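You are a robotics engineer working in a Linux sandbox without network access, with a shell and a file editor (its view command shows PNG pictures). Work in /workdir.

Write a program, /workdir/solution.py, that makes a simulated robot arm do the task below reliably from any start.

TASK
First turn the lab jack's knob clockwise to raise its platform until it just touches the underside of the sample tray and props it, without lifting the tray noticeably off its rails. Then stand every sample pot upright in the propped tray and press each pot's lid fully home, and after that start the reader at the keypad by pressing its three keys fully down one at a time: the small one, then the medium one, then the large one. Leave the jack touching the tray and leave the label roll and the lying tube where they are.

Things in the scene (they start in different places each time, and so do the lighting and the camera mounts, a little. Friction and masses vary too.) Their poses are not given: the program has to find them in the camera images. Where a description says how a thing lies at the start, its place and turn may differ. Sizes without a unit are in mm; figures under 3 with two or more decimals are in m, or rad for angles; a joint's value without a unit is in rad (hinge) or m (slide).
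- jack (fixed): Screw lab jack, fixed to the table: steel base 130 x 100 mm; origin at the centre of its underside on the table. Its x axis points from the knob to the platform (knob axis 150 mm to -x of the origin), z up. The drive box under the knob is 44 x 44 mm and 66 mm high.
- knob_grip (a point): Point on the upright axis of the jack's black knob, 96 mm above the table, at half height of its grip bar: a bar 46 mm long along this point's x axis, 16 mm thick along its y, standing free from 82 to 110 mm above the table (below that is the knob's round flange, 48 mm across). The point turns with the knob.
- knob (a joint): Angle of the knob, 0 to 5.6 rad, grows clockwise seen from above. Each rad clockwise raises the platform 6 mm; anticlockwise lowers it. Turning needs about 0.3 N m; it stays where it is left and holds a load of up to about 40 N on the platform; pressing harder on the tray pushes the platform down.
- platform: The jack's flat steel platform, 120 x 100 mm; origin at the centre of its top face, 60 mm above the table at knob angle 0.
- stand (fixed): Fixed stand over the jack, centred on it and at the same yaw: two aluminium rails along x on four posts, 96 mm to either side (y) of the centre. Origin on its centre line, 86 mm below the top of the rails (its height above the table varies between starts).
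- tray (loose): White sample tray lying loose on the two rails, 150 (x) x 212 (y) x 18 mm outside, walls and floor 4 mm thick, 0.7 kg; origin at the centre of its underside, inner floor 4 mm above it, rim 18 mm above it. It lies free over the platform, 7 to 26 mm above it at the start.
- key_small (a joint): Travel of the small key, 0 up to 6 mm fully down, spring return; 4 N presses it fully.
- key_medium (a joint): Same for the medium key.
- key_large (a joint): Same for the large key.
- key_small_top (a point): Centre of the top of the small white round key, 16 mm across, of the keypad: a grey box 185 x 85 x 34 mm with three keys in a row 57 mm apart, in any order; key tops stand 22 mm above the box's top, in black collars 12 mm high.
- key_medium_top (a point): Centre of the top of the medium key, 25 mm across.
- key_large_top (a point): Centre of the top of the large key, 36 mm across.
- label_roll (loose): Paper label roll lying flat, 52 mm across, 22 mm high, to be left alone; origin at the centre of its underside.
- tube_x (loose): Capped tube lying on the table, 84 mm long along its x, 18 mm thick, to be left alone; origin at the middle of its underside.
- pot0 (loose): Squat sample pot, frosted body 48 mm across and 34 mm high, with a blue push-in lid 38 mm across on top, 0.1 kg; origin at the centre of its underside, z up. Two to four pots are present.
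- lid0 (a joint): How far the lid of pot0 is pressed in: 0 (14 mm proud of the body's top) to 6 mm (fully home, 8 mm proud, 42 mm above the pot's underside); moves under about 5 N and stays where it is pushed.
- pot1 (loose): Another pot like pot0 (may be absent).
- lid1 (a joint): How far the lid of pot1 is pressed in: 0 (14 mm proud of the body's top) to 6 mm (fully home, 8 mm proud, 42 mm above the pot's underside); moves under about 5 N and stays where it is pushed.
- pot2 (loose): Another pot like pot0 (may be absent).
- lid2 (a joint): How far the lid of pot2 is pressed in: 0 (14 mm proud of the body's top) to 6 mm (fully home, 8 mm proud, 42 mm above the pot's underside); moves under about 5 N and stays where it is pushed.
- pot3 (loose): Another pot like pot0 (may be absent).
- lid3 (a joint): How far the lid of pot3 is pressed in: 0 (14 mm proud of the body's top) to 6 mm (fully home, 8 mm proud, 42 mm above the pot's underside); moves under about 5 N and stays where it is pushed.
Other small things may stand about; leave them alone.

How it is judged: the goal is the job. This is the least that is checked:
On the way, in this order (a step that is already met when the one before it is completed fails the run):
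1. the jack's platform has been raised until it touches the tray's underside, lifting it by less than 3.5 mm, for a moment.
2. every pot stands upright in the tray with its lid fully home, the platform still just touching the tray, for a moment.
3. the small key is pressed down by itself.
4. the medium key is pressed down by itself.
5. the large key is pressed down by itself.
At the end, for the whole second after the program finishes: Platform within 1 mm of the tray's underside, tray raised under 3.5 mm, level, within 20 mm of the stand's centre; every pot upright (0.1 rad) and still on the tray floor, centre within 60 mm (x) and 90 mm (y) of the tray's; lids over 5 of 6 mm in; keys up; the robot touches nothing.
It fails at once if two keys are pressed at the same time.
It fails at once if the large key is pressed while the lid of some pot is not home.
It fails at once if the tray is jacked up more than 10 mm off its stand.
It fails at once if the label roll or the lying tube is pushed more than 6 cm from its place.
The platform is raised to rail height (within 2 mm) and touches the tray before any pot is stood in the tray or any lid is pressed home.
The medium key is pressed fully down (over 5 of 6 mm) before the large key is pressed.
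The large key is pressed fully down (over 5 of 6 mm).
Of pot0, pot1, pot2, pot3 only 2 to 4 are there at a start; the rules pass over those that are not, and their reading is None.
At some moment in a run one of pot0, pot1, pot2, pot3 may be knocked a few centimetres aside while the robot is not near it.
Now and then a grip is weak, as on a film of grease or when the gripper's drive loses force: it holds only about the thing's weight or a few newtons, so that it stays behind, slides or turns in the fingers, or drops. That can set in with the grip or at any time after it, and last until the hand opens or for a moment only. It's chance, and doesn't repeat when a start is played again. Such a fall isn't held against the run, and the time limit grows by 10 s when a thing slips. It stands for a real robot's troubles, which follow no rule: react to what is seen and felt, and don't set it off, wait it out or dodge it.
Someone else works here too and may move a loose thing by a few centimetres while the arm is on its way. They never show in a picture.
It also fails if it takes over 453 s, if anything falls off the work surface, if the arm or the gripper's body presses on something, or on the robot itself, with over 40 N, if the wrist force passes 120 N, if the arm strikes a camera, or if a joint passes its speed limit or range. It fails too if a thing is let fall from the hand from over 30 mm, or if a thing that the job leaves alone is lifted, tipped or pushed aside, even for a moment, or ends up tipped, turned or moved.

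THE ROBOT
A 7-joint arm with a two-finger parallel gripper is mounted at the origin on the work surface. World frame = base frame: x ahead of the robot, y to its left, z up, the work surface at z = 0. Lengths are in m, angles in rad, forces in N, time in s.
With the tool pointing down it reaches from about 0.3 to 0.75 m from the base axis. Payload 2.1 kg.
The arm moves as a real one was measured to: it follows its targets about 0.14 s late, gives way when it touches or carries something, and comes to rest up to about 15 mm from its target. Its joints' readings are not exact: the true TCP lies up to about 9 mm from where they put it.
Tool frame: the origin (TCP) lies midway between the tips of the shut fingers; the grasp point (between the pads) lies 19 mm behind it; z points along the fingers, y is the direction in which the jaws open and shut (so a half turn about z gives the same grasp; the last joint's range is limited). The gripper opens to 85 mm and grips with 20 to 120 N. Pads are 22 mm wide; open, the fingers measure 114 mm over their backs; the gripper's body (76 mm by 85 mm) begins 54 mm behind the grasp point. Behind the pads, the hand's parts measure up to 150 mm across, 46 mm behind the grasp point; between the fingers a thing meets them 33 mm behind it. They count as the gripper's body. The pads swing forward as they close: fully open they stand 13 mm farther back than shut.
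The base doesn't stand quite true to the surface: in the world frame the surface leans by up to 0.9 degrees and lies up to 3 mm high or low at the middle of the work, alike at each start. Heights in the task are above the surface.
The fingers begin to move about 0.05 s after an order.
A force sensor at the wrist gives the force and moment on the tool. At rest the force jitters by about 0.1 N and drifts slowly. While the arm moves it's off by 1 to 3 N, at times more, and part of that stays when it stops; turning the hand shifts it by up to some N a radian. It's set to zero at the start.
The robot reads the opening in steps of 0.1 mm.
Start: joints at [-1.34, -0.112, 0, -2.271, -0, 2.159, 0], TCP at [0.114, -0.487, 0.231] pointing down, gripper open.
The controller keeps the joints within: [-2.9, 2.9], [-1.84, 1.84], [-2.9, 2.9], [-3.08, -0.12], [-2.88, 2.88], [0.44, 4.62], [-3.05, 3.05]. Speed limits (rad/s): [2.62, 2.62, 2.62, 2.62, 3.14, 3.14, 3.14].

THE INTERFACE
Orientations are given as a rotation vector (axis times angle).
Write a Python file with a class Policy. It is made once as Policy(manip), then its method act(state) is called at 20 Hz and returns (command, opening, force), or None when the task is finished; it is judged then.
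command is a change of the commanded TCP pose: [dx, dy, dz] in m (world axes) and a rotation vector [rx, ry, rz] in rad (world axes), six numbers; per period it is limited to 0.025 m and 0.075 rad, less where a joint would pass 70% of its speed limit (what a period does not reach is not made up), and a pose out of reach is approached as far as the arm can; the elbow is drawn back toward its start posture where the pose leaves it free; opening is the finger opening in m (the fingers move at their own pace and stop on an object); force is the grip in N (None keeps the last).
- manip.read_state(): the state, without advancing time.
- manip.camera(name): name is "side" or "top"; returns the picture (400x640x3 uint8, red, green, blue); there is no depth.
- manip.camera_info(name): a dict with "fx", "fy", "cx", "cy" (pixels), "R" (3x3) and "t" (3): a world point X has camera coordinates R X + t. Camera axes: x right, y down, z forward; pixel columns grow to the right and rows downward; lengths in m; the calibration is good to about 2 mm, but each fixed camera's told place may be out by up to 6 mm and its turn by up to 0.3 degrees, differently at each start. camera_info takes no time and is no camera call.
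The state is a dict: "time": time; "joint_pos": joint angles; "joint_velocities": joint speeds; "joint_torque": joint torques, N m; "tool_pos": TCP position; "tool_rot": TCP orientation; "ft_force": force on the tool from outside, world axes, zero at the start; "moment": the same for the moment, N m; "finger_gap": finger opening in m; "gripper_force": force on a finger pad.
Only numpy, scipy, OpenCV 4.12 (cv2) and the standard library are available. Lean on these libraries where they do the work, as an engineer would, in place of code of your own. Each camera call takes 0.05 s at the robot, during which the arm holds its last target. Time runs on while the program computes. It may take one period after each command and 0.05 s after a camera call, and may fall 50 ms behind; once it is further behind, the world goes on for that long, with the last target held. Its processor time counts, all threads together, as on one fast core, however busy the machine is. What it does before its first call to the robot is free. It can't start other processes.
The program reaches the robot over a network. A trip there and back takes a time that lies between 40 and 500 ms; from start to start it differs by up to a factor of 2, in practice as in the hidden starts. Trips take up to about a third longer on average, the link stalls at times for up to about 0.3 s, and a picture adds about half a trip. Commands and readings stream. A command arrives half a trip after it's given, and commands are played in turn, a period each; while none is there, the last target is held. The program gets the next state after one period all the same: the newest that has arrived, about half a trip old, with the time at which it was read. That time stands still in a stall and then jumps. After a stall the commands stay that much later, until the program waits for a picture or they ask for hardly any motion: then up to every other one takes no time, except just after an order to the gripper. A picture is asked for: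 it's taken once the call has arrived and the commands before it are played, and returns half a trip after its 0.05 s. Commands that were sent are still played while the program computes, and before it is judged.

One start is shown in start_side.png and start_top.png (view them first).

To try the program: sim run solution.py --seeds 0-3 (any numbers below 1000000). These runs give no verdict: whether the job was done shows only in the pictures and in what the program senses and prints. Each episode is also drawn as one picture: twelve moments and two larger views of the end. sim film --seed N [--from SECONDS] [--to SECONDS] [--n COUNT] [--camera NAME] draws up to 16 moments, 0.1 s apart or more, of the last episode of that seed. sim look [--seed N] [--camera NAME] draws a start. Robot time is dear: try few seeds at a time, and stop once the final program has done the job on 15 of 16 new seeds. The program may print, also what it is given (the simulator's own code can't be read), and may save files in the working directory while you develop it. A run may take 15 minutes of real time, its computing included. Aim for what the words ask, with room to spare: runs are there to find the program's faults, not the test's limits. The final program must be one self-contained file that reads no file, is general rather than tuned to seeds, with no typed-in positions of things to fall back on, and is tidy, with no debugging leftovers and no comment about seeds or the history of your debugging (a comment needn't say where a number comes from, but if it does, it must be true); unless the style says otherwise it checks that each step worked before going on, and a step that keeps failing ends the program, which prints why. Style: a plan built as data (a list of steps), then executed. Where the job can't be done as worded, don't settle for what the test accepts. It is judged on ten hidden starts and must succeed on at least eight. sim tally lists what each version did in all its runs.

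View /workdir/start_side.png

View /workdir/start_top.png

```bash
cd /workdir; ls -la; sim --help; sim run --help; sim look --help; sim film --help; nproc; python3 -c "import cv2,scipy,numpy;print(cv2.__version__,scipy.__version__,numpy.__version__)"
```

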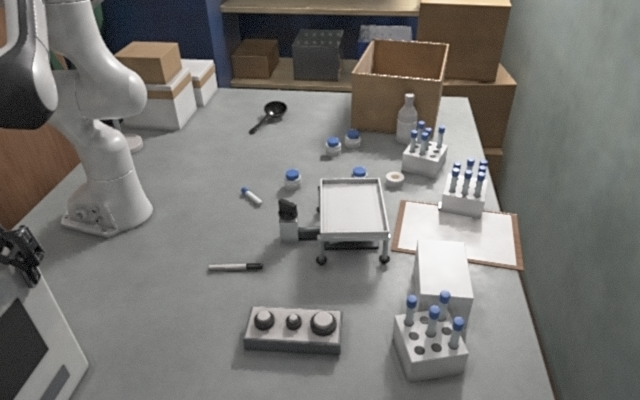

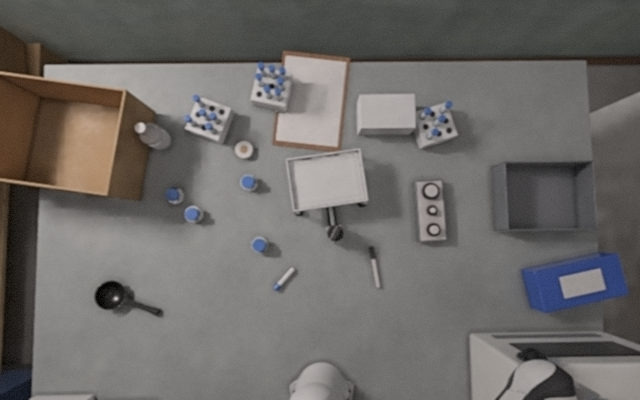

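```text
total 672
drwxr-xr-x  3 agent agent   4096 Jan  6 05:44 .
drwxr-xr-x 23 root  root    4096 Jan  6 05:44 ..
drwxr-xr-x  2 agent agent   4096 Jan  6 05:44 pics
-rw-r--r--  1 agent agent 345077 Jan  1  1970 start_side.png
-rw-r--r--  1 agent agent 326984 Jan  1  1970 start_top.png
usage: sim [-h] {run,look,film,tally} ...

positional arguments:
  {run,look,film,tally}

options:
  -h, --help            show this help message and exit
usage: sim run [-h] [--seeds SEEDS] [--film] program

positional arguments:
  program

options:
  -h, --help     show this help message and exit
  --seeds SEEDS
  --film
usage: sim look [-h] [--seed SEED] [--camera CAMERA]

options:
  -h, --help       show this help message and exit
  --seed SEED
  --camera CAMERA
usage: sim film [-h] [--seed SEED] [--from START] [--to STOP] [--n N]
                [--camera CAMERA]

options:
  -h, --help       show this help message and exit
  --seed SEED
  --from START
  --to STOP
  --n N
  --camera CAMERA
4
4.12.0 1.16.1 2.3.5
```

```bash
cd /workdir; for s in 0 1 2 3 4 5; do sim look --seed $s; done; ls -la pics; sim tally
```

```text
picture: /workdir/pics/look_1.png
picture: /workdir/pics/look_2.png
picture: /workdir/pics/look_3.png
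picture: /workdir/pics/look_4.png
picture: /workdir/pics/look_5.png
picture: /workdir/pics/look_6.png
total 2064
drwxr-xr-x 2 agent agent   4096 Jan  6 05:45 .
drwxr-xr-x 3 agent agent   4096 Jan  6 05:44 ..
-rw-r--r-- 1 agent agent 355800 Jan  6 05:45 look_1.png
-rw-r--r-- 1 agent agent 345938 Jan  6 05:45 look_2.png
-rw-r--r-- 1 agent agent 351093 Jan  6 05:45 look_3.png
-rw-r--r-- 1 agent agent 346142 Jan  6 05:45 look_4.png
-rw-r--r-- 1 agent agent 349402 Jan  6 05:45 look_5.png
-rw-r--r-- 1 agent agent 347823 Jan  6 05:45 look_6.png
no runs yet
```

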